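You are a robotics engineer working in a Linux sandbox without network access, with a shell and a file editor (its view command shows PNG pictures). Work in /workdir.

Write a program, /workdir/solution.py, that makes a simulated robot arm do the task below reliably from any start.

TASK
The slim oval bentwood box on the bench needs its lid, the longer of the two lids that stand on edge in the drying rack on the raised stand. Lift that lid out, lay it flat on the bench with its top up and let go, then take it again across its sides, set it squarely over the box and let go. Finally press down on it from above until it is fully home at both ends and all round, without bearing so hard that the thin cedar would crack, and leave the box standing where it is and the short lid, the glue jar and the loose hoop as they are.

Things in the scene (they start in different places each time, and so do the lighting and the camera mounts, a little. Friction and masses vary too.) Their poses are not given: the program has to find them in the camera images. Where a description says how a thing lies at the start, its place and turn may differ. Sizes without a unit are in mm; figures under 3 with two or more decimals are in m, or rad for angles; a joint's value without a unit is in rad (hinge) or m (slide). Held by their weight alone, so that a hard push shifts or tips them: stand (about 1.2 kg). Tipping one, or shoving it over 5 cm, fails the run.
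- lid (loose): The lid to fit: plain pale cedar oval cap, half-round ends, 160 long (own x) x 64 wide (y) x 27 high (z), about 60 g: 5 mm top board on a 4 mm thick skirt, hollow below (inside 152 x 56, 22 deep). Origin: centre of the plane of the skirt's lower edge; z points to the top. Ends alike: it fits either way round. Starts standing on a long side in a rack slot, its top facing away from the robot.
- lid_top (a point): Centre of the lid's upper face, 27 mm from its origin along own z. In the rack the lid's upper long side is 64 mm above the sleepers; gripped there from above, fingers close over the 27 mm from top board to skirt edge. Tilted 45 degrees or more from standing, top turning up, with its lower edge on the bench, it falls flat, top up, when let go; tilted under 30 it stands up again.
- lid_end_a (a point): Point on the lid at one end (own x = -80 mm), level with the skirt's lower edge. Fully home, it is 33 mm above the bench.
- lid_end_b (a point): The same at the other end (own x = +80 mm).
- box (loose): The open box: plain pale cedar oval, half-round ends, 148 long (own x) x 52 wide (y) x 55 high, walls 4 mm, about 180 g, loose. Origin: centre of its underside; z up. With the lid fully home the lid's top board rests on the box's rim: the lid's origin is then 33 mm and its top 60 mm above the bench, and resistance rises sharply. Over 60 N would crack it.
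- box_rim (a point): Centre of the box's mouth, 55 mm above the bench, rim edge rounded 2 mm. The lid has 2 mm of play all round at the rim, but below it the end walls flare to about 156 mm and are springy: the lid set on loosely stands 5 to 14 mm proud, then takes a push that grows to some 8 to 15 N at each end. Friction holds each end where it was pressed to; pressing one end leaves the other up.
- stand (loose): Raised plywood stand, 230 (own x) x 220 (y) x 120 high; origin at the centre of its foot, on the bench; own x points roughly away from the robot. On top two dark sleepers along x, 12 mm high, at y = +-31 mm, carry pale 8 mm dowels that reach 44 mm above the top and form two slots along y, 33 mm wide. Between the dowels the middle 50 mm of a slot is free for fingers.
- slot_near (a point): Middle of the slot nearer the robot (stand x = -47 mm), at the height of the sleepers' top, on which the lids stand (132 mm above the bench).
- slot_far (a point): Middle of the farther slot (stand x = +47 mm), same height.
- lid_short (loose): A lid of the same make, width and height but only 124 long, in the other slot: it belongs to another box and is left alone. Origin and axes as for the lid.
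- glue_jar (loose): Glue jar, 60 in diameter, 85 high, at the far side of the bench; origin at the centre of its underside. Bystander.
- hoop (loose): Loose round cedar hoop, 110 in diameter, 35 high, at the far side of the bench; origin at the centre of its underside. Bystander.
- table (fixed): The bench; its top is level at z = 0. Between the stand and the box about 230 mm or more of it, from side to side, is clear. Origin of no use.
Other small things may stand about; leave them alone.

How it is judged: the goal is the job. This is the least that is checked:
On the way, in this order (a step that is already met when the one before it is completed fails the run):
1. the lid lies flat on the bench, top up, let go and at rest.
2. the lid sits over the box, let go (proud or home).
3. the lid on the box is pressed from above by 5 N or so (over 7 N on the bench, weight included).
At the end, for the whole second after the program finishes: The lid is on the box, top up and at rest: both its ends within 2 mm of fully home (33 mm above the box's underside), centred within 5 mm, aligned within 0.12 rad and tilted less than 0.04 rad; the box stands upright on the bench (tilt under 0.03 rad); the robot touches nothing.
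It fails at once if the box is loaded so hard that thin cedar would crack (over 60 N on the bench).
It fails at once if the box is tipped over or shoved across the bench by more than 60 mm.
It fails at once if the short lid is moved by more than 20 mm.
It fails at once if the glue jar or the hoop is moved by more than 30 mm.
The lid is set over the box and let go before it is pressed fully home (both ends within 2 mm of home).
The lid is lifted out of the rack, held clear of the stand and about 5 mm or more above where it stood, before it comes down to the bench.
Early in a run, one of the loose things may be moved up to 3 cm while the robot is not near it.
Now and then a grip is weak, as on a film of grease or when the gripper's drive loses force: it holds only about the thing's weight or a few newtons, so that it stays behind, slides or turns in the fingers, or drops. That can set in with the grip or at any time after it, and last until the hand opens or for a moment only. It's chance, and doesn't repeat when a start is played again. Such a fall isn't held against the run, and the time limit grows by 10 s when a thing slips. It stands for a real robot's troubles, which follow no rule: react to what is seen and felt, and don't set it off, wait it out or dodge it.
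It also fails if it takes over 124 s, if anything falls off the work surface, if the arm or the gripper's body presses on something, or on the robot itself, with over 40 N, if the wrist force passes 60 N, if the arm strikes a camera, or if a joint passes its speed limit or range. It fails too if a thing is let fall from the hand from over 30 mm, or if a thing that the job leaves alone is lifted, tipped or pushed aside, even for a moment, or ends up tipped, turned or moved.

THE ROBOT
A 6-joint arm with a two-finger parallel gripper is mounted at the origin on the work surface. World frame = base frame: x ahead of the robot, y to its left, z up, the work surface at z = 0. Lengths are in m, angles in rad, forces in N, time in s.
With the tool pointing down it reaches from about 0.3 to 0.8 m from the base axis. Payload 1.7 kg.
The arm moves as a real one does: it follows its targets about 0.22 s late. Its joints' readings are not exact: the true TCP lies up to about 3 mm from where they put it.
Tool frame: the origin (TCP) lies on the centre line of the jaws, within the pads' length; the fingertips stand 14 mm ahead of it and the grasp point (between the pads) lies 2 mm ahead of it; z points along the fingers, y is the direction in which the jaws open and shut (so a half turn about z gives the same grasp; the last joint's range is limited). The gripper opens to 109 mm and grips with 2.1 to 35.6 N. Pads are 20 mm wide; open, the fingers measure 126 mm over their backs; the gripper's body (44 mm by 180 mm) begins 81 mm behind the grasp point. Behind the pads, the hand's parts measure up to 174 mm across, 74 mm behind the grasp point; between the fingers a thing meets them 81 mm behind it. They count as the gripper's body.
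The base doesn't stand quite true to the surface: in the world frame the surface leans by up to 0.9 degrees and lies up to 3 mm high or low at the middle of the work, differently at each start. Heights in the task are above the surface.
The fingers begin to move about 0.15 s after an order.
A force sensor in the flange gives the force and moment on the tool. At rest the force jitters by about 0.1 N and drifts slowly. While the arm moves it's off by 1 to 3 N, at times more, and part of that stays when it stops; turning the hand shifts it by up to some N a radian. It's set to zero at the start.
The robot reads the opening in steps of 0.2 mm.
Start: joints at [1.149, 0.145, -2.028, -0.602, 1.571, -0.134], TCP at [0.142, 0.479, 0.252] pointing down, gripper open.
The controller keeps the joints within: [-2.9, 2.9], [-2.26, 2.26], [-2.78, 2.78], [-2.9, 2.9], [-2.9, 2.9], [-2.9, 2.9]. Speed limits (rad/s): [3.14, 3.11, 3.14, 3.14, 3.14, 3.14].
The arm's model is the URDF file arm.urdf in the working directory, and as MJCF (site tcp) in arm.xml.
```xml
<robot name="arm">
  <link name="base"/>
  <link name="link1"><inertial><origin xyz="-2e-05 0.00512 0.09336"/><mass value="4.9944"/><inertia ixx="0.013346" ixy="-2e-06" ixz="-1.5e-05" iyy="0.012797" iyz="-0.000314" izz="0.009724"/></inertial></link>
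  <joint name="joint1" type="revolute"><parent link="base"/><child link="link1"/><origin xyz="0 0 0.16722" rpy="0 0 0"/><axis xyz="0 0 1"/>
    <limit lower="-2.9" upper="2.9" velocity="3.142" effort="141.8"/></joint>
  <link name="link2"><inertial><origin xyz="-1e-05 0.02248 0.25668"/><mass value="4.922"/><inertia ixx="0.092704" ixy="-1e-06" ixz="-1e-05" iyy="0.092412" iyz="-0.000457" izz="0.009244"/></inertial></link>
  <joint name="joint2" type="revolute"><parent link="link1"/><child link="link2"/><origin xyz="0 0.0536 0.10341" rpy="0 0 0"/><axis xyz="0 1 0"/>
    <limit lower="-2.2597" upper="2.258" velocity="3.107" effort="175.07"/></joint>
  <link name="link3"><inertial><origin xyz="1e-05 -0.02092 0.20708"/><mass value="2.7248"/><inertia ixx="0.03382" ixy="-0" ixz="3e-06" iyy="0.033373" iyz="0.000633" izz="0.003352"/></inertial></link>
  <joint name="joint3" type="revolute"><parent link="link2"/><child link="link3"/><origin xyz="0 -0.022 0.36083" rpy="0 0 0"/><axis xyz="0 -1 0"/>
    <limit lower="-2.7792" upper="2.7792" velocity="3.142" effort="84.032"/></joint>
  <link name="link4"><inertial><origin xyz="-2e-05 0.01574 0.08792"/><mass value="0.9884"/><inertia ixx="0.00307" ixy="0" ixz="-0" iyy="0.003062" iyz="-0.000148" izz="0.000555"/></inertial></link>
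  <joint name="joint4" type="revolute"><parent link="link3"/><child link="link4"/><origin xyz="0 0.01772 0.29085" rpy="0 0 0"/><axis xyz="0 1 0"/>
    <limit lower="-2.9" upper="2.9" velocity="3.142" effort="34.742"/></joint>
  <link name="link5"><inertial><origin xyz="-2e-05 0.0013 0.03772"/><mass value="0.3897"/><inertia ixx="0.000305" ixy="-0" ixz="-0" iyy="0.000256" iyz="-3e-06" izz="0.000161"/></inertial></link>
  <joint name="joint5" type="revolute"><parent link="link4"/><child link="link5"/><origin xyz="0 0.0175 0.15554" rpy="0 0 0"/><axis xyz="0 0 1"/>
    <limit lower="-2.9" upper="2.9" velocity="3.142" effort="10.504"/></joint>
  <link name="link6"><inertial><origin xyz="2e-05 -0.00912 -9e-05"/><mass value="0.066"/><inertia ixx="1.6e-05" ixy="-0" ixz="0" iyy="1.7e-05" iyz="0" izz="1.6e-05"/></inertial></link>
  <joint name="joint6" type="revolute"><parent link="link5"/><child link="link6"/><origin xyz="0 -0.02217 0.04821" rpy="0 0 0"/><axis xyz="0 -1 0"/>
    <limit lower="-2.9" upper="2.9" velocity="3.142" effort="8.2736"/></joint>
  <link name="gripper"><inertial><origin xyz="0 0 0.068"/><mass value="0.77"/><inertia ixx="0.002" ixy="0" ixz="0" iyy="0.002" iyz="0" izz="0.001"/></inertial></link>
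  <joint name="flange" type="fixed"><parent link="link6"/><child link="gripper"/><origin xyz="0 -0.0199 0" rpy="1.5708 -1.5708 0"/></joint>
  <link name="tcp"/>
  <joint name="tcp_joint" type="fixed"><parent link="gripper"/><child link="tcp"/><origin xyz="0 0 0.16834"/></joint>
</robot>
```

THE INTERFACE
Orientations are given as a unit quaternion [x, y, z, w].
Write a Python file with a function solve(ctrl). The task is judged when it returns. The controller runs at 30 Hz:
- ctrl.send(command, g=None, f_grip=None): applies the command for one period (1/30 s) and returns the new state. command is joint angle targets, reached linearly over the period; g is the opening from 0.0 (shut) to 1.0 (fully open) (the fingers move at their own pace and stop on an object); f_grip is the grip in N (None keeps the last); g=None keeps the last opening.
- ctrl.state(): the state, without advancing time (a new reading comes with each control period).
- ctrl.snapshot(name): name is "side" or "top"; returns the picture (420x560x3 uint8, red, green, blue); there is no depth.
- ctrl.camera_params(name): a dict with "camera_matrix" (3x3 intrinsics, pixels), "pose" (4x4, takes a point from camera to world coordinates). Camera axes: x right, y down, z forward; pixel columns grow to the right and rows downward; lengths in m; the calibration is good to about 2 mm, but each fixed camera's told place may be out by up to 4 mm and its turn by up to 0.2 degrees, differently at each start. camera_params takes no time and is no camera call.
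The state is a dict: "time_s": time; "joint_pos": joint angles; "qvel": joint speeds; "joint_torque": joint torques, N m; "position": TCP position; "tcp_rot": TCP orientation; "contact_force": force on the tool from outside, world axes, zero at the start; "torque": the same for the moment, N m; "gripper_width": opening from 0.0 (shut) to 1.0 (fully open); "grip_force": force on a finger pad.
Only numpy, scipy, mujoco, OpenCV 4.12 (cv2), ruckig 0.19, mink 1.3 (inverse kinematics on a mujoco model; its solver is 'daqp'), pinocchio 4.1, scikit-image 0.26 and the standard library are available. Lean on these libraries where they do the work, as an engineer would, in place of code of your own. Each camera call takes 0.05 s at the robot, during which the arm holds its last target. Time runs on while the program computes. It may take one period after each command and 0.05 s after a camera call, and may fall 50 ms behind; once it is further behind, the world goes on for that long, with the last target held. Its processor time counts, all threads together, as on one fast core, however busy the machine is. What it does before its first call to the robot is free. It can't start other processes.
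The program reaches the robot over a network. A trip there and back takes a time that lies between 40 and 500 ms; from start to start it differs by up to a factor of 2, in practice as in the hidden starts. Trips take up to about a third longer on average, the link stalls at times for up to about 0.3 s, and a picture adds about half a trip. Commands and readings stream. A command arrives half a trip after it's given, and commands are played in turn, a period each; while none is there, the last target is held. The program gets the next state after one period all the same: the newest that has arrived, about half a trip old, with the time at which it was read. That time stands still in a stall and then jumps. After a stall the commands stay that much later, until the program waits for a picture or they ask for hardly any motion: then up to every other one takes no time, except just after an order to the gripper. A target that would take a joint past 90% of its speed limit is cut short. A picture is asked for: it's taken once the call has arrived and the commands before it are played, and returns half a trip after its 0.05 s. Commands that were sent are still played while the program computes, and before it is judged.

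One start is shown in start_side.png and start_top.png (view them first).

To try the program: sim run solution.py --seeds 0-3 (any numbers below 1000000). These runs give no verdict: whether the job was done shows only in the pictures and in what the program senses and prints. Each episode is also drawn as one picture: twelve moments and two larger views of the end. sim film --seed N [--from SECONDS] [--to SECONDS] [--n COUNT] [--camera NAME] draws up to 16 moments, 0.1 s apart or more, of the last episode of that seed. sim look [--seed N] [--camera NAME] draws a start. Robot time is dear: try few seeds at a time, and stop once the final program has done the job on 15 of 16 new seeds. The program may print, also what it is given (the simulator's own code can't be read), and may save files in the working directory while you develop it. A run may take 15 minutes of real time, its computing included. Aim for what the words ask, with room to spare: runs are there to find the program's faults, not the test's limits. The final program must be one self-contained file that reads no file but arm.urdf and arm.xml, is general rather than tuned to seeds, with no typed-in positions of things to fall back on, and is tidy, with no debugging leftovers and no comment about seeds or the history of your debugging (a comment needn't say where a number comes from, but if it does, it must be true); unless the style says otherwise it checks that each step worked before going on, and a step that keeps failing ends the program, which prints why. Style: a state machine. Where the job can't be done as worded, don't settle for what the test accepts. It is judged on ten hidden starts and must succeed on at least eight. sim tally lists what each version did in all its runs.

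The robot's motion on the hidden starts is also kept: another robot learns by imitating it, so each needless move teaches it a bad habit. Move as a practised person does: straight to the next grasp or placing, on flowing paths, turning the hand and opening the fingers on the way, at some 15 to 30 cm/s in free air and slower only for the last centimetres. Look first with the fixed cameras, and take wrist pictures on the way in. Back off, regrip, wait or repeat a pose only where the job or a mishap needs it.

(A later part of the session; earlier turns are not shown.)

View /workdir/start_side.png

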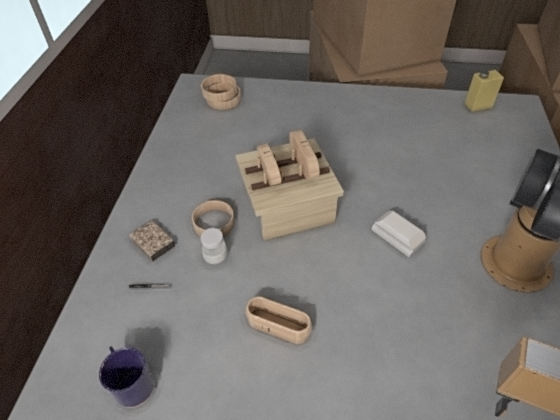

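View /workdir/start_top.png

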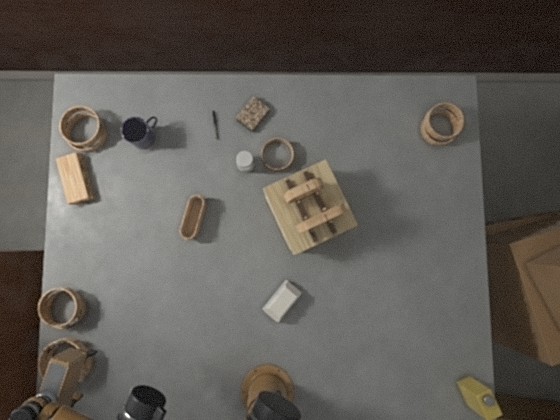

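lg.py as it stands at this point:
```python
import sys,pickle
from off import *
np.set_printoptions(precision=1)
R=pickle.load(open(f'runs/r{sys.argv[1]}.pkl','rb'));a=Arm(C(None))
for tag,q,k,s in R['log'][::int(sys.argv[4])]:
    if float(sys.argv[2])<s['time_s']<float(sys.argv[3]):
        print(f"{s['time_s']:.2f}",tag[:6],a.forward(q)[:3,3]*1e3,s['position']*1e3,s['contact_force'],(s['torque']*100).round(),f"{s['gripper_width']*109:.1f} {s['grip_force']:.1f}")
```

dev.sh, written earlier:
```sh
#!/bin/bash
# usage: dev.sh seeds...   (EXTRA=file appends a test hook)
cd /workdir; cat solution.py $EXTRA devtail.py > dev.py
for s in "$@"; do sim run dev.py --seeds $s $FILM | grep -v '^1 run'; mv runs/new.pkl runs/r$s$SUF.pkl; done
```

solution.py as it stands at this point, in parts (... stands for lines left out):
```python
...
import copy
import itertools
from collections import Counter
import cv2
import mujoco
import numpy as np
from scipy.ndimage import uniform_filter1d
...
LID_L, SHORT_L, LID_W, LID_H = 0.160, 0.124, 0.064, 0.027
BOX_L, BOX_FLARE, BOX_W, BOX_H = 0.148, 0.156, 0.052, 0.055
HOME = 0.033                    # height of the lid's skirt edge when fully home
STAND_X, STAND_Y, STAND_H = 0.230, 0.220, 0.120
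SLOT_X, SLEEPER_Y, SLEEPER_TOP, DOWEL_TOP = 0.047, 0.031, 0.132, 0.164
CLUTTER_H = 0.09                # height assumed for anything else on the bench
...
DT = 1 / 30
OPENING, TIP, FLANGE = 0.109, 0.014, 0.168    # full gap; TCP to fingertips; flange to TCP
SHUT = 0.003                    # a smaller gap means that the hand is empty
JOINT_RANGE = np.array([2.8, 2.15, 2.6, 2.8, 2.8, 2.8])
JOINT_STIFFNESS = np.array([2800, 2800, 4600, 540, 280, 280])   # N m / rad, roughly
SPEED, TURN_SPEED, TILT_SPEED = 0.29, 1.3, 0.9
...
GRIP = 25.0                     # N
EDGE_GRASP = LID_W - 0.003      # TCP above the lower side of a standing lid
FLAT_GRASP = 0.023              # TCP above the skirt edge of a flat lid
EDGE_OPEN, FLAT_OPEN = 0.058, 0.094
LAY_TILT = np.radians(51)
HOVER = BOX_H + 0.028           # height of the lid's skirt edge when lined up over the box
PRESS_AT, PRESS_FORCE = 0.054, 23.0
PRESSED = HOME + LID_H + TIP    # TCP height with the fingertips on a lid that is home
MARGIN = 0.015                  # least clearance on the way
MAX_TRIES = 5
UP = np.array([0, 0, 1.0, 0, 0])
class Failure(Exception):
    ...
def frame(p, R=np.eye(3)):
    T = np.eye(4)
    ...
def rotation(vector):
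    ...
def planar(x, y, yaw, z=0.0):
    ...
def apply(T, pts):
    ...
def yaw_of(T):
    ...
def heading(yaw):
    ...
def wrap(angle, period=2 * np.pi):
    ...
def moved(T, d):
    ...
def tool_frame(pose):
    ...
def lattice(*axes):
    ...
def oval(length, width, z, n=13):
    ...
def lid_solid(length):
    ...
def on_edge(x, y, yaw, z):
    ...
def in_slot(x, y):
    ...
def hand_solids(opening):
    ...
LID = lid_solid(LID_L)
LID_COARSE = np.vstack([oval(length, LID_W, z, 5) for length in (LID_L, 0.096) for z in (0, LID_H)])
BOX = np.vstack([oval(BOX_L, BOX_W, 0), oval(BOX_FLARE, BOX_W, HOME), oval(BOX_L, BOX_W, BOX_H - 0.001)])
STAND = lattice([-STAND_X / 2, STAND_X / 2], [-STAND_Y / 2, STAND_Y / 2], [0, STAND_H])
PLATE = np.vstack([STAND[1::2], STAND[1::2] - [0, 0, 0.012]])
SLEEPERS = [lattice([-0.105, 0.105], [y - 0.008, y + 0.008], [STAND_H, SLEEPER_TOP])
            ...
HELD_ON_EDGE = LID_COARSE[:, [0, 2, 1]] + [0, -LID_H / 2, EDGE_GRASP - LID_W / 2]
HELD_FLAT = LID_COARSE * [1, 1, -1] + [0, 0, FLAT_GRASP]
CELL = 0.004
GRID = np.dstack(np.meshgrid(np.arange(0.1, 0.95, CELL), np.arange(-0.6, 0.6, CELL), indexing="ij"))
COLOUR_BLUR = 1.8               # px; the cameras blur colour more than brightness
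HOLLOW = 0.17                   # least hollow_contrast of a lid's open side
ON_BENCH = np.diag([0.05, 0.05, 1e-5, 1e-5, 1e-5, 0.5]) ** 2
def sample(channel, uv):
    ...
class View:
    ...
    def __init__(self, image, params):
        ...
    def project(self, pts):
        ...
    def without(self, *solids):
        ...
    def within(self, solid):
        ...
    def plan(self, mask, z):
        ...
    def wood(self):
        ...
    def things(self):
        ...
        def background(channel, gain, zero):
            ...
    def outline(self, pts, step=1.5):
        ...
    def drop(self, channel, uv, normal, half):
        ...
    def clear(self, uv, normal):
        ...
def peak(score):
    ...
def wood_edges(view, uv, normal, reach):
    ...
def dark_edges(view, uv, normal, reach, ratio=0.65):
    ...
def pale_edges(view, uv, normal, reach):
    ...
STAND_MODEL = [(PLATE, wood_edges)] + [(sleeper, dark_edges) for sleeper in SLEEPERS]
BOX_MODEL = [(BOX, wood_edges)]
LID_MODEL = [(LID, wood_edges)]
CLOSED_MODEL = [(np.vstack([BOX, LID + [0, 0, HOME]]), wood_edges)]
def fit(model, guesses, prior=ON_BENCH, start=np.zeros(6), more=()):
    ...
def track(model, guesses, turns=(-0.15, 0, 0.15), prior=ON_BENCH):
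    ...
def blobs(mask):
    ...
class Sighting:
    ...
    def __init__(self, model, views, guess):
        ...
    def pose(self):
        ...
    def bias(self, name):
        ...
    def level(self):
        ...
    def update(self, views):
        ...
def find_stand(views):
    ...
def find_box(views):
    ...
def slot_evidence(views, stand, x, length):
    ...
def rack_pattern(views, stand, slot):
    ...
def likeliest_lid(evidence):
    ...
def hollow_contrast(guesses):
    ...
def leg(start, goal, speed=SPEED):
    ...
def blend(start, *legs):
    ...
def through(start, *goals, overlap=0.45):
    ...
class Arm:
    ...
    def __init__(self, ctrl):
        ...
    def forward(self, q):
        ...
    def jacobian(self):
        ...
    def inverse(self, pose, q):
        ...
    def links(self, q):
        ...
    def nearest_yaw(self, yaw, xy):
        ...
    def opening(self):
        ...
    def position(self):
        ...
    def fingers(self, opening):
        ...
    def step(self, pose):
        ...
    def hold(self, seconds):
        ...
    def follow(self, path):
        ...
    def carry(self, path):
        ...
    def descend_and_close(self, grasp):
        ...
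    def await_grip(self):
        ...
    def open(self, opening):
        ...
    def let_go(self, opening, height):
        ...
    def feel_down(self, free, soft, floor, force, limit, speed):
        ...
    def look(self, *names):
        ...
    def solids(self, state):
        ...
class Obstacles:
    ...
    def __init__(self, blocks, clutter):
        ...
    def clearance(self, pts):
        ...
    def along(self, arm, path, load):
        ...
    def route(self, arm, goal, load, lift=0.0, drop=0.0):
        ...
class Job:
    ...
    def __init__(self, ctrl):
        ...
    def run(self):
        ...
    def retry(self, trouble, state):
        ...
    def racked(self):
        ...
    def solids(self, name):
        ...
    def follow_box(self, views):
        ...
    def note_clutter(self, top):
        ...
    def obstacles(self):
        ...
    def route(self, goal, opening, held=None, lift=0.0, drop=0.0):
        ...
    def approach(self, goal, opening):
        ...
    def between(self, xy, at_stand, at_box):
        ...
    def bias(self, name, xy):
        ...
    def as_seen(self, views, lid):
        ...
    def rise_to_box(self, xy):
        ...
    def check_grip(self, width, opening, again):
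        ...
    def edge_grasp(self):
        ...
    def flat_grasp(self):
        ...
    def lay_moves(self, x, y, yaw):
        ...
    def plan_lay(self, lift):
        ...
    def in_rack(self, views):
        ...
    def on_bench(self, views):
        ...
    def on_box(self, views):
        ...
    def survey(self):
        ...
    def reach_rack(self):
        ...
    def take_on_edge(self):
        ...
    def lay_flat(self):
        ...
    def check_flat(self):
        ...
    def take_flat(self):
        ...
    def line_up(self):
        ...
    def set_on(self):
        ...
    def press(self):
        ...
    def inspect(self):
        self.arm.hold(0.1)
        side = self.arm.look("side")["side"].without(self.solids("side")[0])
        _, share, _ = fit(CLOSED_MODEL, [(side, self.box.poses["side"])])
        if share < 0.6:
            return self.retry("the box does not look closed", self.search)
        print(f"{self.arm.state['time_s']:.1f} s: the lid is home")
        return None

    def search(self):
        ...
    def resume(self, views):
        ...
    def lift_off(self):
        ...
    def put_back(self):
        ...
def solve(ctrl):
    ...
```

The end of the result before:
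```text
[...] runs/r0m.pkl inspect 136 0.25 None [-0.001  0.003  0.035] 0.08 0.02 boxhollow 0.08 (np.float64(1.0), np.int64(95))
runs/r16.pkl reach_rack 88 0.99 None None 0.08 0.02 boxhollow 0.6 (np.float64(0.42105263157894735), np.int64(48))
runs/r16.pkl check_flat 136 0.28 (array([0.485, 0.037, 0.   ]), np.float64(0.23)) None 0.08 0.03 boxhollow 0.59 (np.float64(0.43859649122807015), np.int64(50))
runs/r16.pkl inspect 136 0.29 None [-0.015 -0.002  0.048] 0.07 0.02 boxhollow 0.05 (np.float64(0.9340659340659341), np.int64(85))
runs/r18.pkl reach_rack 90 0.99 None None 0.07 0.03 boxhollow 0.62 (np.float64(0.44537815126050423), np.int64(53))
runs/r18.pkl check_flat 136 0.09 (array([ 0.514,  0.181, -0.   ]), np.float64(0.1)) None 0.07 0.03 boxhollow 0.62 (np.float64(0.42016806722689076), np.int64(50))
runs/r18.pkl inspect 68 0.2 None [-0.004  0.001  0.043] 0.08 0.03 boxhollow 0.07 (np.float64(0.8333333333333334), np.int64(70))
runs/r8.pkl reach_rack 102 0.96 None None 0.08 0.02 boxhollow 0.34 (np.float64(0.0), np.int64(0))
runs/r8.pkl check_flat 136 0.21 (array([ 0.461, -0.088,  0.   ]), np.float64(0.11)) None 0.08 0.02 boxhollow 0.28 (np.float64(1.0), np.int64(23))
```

```bash
cd /workdir; sed -i 's/        _, share, _ = fit(CLOSED_MODEL/        _, share, matched = fit(CLOSED_MODEL/; s/        if share < 0.6:$/        if share < 0.7 and matched > 0:/' solution.py; sed -i 's/_, share, matched = fit(CLOSED_MODEL/_, share, _ = fit(CLOSED_MODEL/; s/if share < 0.7 and matched > 0:/if share < 0.7:/' solution.py
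cat > drop.sh <<'E'
# drop.sh seed which-carry fraction
cat > hook_drop.py <<H
_carry=Arm.carry; _n=[0]
def _c(self,path):
    _n[0]+=1
    if _n[0]==$2:
        k=int($3*len(path)); w=self.opening
        self.follow(path[:k]); self.fingers(w+.008); self.follow(path[k:k+7]); self.fingers(0)
        return _carry(self,path[k+7:]) 
    return _carry(self,path)
Arm.carry=_c
H
EXTRA=hook_drop.py SUF=d ./dev.sh $1 | grep -v 'fit stand\|fit box'
E
bash drop.sh 3 1 0.5; bash drop.sh 4 1 0.72; bash drop.sh 5 2 0.6; bash drop.sh 6 1 0.1
```

```text
seed 3: ran (8.4 s, 0.14 s of it while the program computed)
  peaks (forces smoothed over 0.04 s; joint_speed as a share of its limit): {'wrist_N': 5.6, 'joint_speed': 0.2}
  printed:
    Traceback (most recent call last):
      File "/workdir/dev.py", line 1162, in solve
        try: _solve(_R)
             ~~~~~~^^^^
      File "/workdir/dev.py", line 1118, in solve
        Job(ctrl).run()
        ~~~~~~~~~~~~~^^
      File "/workdir/dev.py", line 725, in run
        state = state()
      File "/workdir/dev.py", line 1153, in g
        _R.tag=name; _R.job=self; _out.append(f"{self.arm.state['time_s']:.1f} {name}"); return f(self)
                                                                                                ~^^^^^^
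      File "/workdir/dev.py", line 937, in lay_flat
        if arm.carry(path):
           ~~~~~~~~~^^^^^^
      File "/workdir/dev.py", line 1123, in _c
        _n[0]+=1
    TypeError: can only concatenate str (not "int") to str
    0.0 survey
    0.6 reach_rack
    5.3 take_on_edge
    6.9 lay_flat
seed 3 drawn, picture: /workdir/pics/film_59_3.png
seed 4: ran (8.07 s, 0.14 s of it while the program computed)
  peaks (forces smoothed over 0.04 s; joint_speed as a share of its limit): {'wrist_N': 5.53, 'joint_speed': 0.31}
  printed:
    Traceback (most recent call last):
      File "/workdir/dev.py", line 1162, in solve
        try: _solve(_R)
             ~~~~~~^^^^
      File "/workdir/dev.py", line 1118, in solve
        Job(ctrl).run()
        ~~~~~~~~~~~~~^^
      File "/workdir/dev.py", line 725, in run
        state = state()
      File "/workdir/dev.py", line 1153, in g
        _R.tag=name; _R.job=self; _out.append(f"{self.arm.state['time_s']:.1f} {name}"); return f(self)
                                                                                                ~^^^^^^
      File "/workdir/dev.py", line 937, in lay_flat
        if arm.carry(path):
           ~~~~~~~~~^^^^^^
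      File "/workdir/dev.py", line 1123, in _c
        _n[0]+=1
    TypeError: can only concatenate str (not "int") to str
    0.0 survey
    0.8 reach_rack
    5.0 take_on_edge
    6.5 lay_flat
seed 4 drawn, picture: /workdir/pics/film_60_4.png
seed 5: ran (8.64 s, 0.15 s of it while the program computed)
  peaks (forces smoothed over 0.04 s; joint_speed as a share of its limit): {'wrist_N': 5.47, 'joint_speed': 0.17}
  printed:
    Traceback (most recent call last):
      File "/workdir/dev.py", line 1162, in solve
        try: _solve(_R)
             ~~~~~~^^^^
      File "/workdir/dev.py", line 1118, in solve
        Job(ctrl).run()
        ~~~~~~~~~~~~~^^
      File "/workdir/dev.py", line 725, in run
        state = state()
      File "/workdir/dev.py", line 1153, in g
        _R.tag=name; _R.job=self; _out.append(f"{self.arm.state['time_s']:.1f} {name}"); return f(self)
                                                                                                ~^^^^^^
      File "/workdir/dev.py", line 937, in lay_flat
        if arm.carry(path):
           ~~~~~~~~~^^^^^^
      File "/workdir/dev.py", line 1123, in _c
        _n[0]+=1
    TypeError: can only concatenate str (not "int") to str
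    0.0 survey
    0.8 reach_rack
    5.7 take_on_edge
    7.1 lay_flat
seed 5 drawn, picture: /workdir/pics/film_61_5.png
seed 6: ran (7.42 s, 0.15 s of it while the program computed)
  peaks (forces smoothed over 0.04 s; joint_speed as a share of its limit): {'wrist_N': 5.42, 'joint_speed': 0.28}
  printed:
    Traceback (most recent call last):
      File "/workdir/dev.py", line 1162, in solve
        try: _solve(_R)
             ~~~~~~^^^^
      File "/workdir/dev.py", line 1118, in solve
        Job(ctrl).run()
        ~~~~~~~~~~~~~^^
      File "/workdir/dev.py", line 725, in run
        state = state()
      File "/workdir/dev.py", line 1153, in g
        _R.tag=name; _R.job=self; _out.append(f"{self.arm.state['time_s']:.1f} {name}"); return f(self)
                                                                                                ~^^^^^^
      File "/workdir/dev.py", line 937, in lay_flat
        if arm.carry(path):
           ~~~~~~~~~^^^^^^
      File "/workdir/dev.py", line 1123, in _c
        _n[0]+=1
    TypeError: can only concatenate str (not "int") to str
    0.0 survey
    0.6 reach_rack
    4.4 take_on_edge
    5.9 lay_flat
seed 6 drawn, picture: /workdir/pics/film_62_6.png
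```

```bash
cd /workdir; wc solution.py; sed -i 's/_n\[0\]/_cnt[0]/g; s/_n=\[0\]/_cnt=[0]/' drop.sh; bash drop.sh 3 1 0.5
```

```text
 1120  6704 53347 solution.py
seed 3: ran (10.34 s, 0.12 s of it while the program computed)
  peaks (forces smoothed over 0.04 s; joint_speed as a share of its limit): {'wrist_N': 1.89, 'joint_speed': 0.48}
  printed:
    Traceback (most recent call last):
      File "/workdir/dev.py", line 1162, in solve
        try: _solve(_R)
             ~~~~~~^^^^
      File "/workdir/dev.py", line 1118, in solve
        Job(ctrl).run()
        ~~~~~~~~~~~~~^^
      File "/workdir/dev.py", line 725, in run
        state = state()
      File "/workdir/dev.py", line 1153, in g
        _R.tag=name; _R.job=self; _out.append(f"{self.arm.state['time_s']:.1f} {name}"); return f(self)
                                                                                                ~^^^^^^
      File "/workdir/dev.py", line 942, in lay_flat
        arm.let_go(EDGE_OPEN, z + 0.001)
                              ^
    UnboundLocalError: cannot access local variable 'z' where it is not associated with a value
    0.0 survey
    0.6 reach_rack
    5.3 take_on_edge
    6.8 lay_flat
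seed 3 drawn, picture: /workdir/pics/film_63_3.png
```

```bash
cd /workdir; python lg.py 3d 8.2 11 1; grep -c '' solution.py; grep -o 'def [a-z_]*' solution.py | sort | uniq -d
```

View /workdir/pics/film_63_3.png

```text
8.23 lay_fl [447.1 -45.6 272.7] [ 400.8 -187.9  274.2] [-1.  -0.5  0. ] [-4.  1. -0.] 0.4 0.0
8.28 lay_fl [448.3 -36.  269.8] [ 406.6 -176.2  274.9] [-0.7 -0.5  0.2] [-3.  1.  0.] 0.4 0.0
8.32 lay_fl [449.4 -26.4 266.2] [ 411.3 -166.   275.5] [ 0.4 -1.5 -0.1] [-3.  0. -0.] 0.4 0.0
8.36 lay_fl [450.3 -16.8 261.8] [ 415.  -157.6  276. ] [ 1.3 -1.2 -0.2] [-3. -1. -1.] 0.4 0.0
8.39 lay_fl [450.9  -7.1 256.7] [ 418.5 -149.   276.5] [-1.3 -3.2  0.9] [-3. -0. -2.] 0.4 0.0
8.43 lay_fl [451.4   2.6 250.9] [ 421.9 -140.2  277. ] [ 0.1 -2.8 -0.2] [-3.  0. -0.] 0.4 0.0
8.46 lay_fl [451.6  12.3 244.6] [ 425.2 -131.4  277.5] [ 0.6 -0.9 -0.2] [-3. -0.  0.] 0.4 0.0
8.49 lay_fl [451.6  22.  237.8] [ 428.2 -122.4  277.7] [ 0.8 -2.1 -0.8] [-3.  0. -1.] 0.4 0.0
8.53 lay_fl [451.5  30.6 231.6] [ 431.  -113.3  277.6] [ 1.2 -1.6 -0.4] [-3. -1. -1.] 0.4 0.0
8.56 lay_fl [451.2  37.9 226.2] [ 433.4 -103.9  277.1] [ 2.  -1.3 -1.1] [-2. -0. -1.] 0.4 0.0
8.57 lay_fl [450.9  43.9 221.7] [ 433.9 -101.5  276.9] [ 1.9 -0.5 -1.3] [-1. -1. -0.] 0.4 0.0
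8.60 lay_fl [450.6  48.8 218. ] [436.2 -92.3 276.5] [ 0.4 -0.7 -0.9] [-1.  4. -1.] 0.4 0.0
8.63 lay_fl [450.3  52.4 215.3] [439.2 -83.4 276.8] [ 0.1 -1.1 -0.1] [-2.  1. -1.] 0.6 0.0
8.68 lay_fl [450.1  54.9 213.5] [443.5 -69.8 276.4] [ 1.3 -1.8  1.1] [-3. -2. -1.] 4.7 0.0
8.72 lay_fl [450.   56.1 212.6] [445.7 -60.6 275. ] [ 0.4 -1.9 -1.4] [-3. -1. -1.] 9.0 0.0
8.76 lay_fl [450.   56.1 212.6] [447.9 -48.9 272. ] [ 0.7 -1.3 -0.4] [-1. -0. -1.] 15.1 0.0
1120
def __init__
def bias
def route
def solids
```

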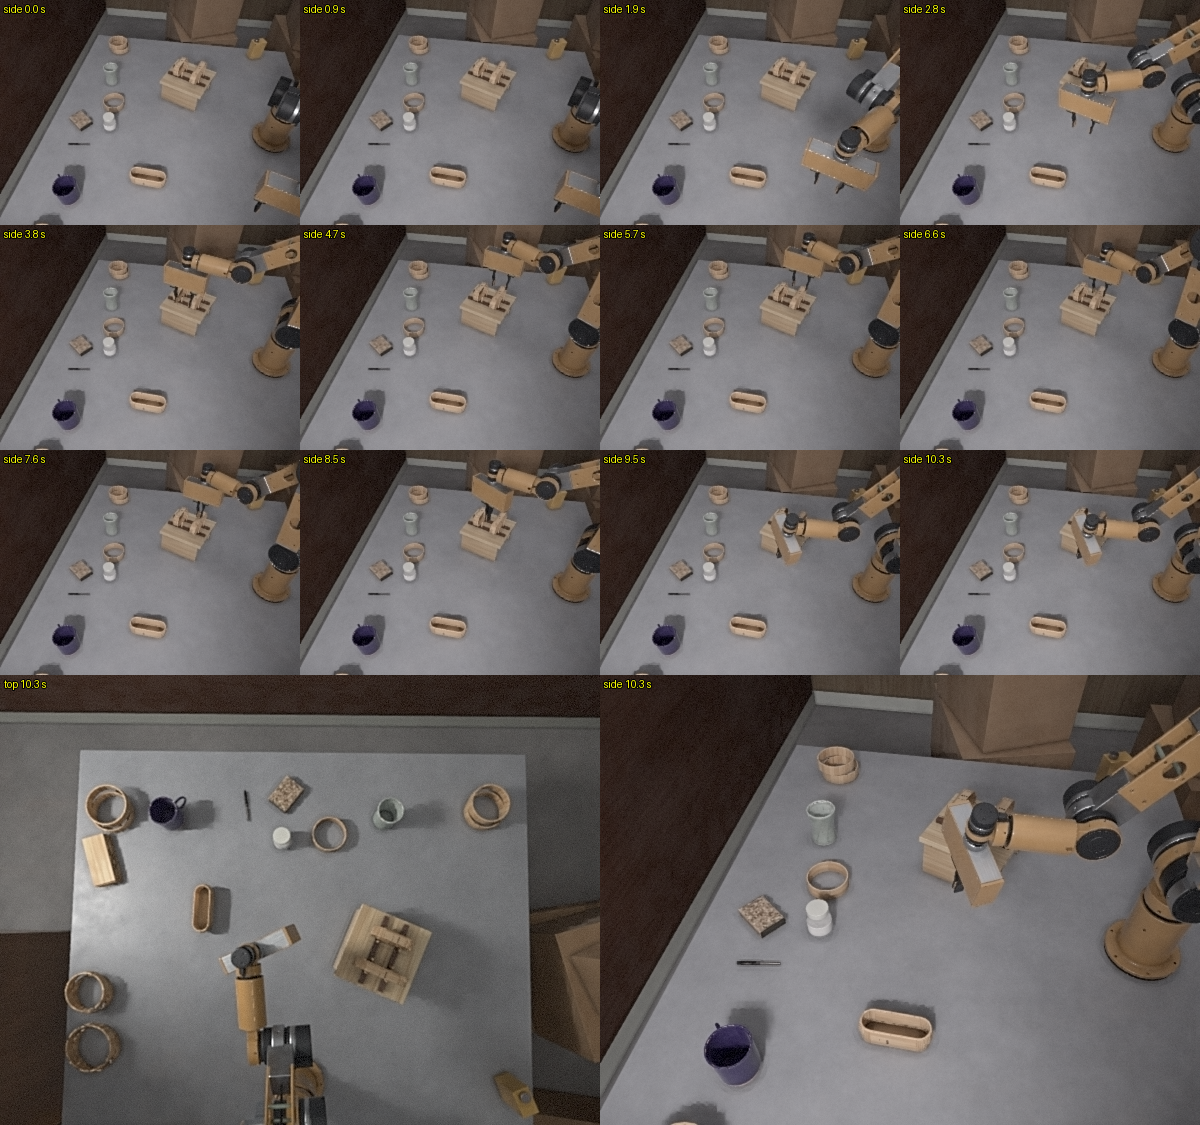

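```bash
cd /workdir; python lg.py 3d 6.4 8.2 2; sim tally | tail -20
```

```text
6.42 take_o [ 372.6 -235.6  193. ] [ 372.4 -235.4  194.3] [ 0.1 -0.5 -0.6] [-2. -0.  0.] 58.0 0.0
6.46 take_o [ 372.6 -235.6  193. ] [ 372.5 -235.5  194.1] [ 0.1 -0.3 -0.2] [-1.  1. -0.] 58.0 0.0
6.53 take_o [ 372.6 -235.6  193. ] [ 372.7 -235.7  194. ] [-0.3 -0.1 -0.2] [-1.  0. -0.] 57.3 0.0
6.61 take_o [ 372.6 -235.6  193. ] [ 372.8 -235.8  193.9] [-0.   0.1  0.1] [-1.  0.  0.] 48.3 0.0
6.67 take_o [ 372.6 -235.6  193. ] [ 372.8 -235.7  193.8] [0.2 0.1 0.4] [-0.  0.  0.] 39.6 0.0
6.73 take_o [ 372.6 -235.6  193. ] [ 372.7 -235.7  193.6] [0.  0.1 0.2] [-0.  2. -1.] 29.3 0.0
6.80 take_o [ 372.6 -235.6  193. ] [ 372.8 -235.8  193.5] [-0.4 -0.1  1.1] [4. 4. 0.] 26.5 25.0
6.88 lay_fl [ 372.6 -235.6  193. ] [ 372.8 -235.8  193.5] [-0.6  0.3  1.8] [7. 8. 0.] 26.5 25.0
6.94 lay_fl [ 372.6 -235.6  193.9] [ 372.8 -235.8  193.5] [-0.3 -0.2  0.9] [-4. -4.  1.] 26.7 18.7
7.03 lay_fl [ 372.6 -235.6  197.2] [ 372.8 -235.8  193.3] [-0.6 -0.2  0.1] [0. 3. 0.] 27.1 1.8
7.08 lay_fl [ 372.6 -235.6  203.8] [ 372.8 -235.8  193.2] [-0.4 -0.3  0.3] [1. 3. 0.] 27.1 1.5
7.14 lay_fl [ 372.6 -235.6  213.5] [ 372.8 -235.8  193.2] [-0.6 -0.2  0.1] [-0.  4.  0.] 27.1 1.5
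7.22 lay_fl [ 372.6 -235.6  225.7] [ 372.6 -235.6  193. ] [-0.1 -0.5 -0.2] [-1.  3.  1.] 27.1 1.5
7.27 lay_fl [ 372.6 -235.6  238.8] [ 372.6 -235.6  193. ] [ 0.  -0.3  0.1] [-0.  2. -0.] 27.1 1.5
7.32 lay_fl [ 372.8 -235.4  251.6] [ 372.6 -235.6  193. ] [-0.2 -0.3 -0.1] [-1.  3. -1.] 27.1 1.5
7.37 lay_fl [ 373.8 -233.9  262.7] [ 372.3 -235.4  192.8] [ 0.5 -0.7  0.4] [-5. -1. -1.] 27.1 1.5
7.49 lay_fl [ 376.5 -229.9  270.9] [ 370.6 -233.9  197.4] [ 0.5 -0.9 -1.6] [-2.  1. -0.] 26.9 1.5
7.54 lay_fl [ 381.1 -222.8  275.8] [ 371.  -234.2  203.2] [ 0.8 -0.4 -1.5] [-1.  1.  0.] 26.9 1.4
7.58 lay_fl [ 387.7 -212.3  277.7] [ 371.4 -234.6  207.5] [ 0.4 -0.9 -1.1] [-3. -1. -1.] 18.5 0.0
7.64 lay_fl [ 395.7 -198.6  278. ] [ 371.8 -234.9  215.8] [-0.2 -0.6 -0.9] [-3.  1. -0.] 4.7 0.0
7.72 lay_fl [ 404.2 -182.5  278. ] [ 371.7 -234.8  226.6] [-0.2 -1.7 -1.3] [-2.  1. -1.] 0.9 0.0
7.83 lay_fl [ 412.3 -165.3  278. ] [ 372.2 -235.3  242.7] [-0.6 -2.  -0.4] [-4.  2. -1.] 0.4 0.0
7.89 lay_fl [ 419.8 -147.6  278. ] [ 373.4 -234.5  253.2] [-0.9 -1.9  0.9] [-6.  3.  0.] 0.4 0.0
7.97 lay_fl [ 426.5 -129.7  278. ] [ 376.3 -230.6  262.8] [-0.7 -1.1 -0.2] [-6.  3. -1.] 0.4 0.0
8.03 lay_fl [ 432.5 -111.4  278. ] [ 380.6 -224.   268.4] [-0.6 -2.  -0.1] [-6.  3. -0.] 0.4 0.0
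8.10 lay_fl [437.6 -92.9 278. ] [ 386.4 -214.4  271.7] [ 0.  -1.4 -0.3] [-6.  2. -0.] 0.4 0.0
8.15 lay_fl [442.  -74.1 277.3] [ 391.5 -205.5  273. ] [-0.  -1.3 -0.1] [-5.  2. -0.] 0.4 0.0
version 1, probe.py: 2 runs, on seeds 0-1; peak wrist force 0 N, highest fall 0 mm, largest shift of a thing to be left alone 0 mm
version 2, probe.py: 20 runs, on seeds 0-19; peak wrist force 0 N, highest fall 0 mm, largest shift of a thing to be left alone 0 mm
version 3, e1.py: 1 runs, on seeds 0; peak wrist force 29 N, highest fall 5 mm, largest shift of a thing to be left alone 20 mm
version 4, probe.py: 30 runs, on seeds 20-49; peak wrist force 0 N, highest fall 0 mm, largest shift of a thing to be left alone 0 mm
version 5, dev.py: 4 runs, on seeds 0,8,16,18; peak wrist force 34 N, highest fall 4 mm, largest shift of a thing to be left alone 3 mm
version 6, dev.py: 1 runs, on seeds 0; peak wrist force 36 N, highest fall 4 mm, largest shift of a thing to be left alone 2 mm
version 7, dev.py: 1 runs, on seeds 3; peak wrist force 6 N, highest fall 0 mm, largest shift of a thing to be left alone 0 mm
version 8, dev.py: 1 runs, on seeds 4; peak wrist force 6 N, highest fall 0 mm, largest shift of a thing to be left alone 0 mm
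version 9, dev.py: 1 runs, on seeds 5; peak wrist force 6 N, highest fall 0 mm, largest shift of a thing to be left alone 0 mm
version 10, dev.py: 1 runs, on seeds 6; peak wrist force 5 N, highest fall 0 mm, largest shift of a thing to be left alone 0 mm
version 11, dev.py: 1 runs, on seeds 3; peak wrist force 2 N, highest fall 0 mm, largest shift of a thing to be left alone 0 mm
The program as it stands hasn't run.
```

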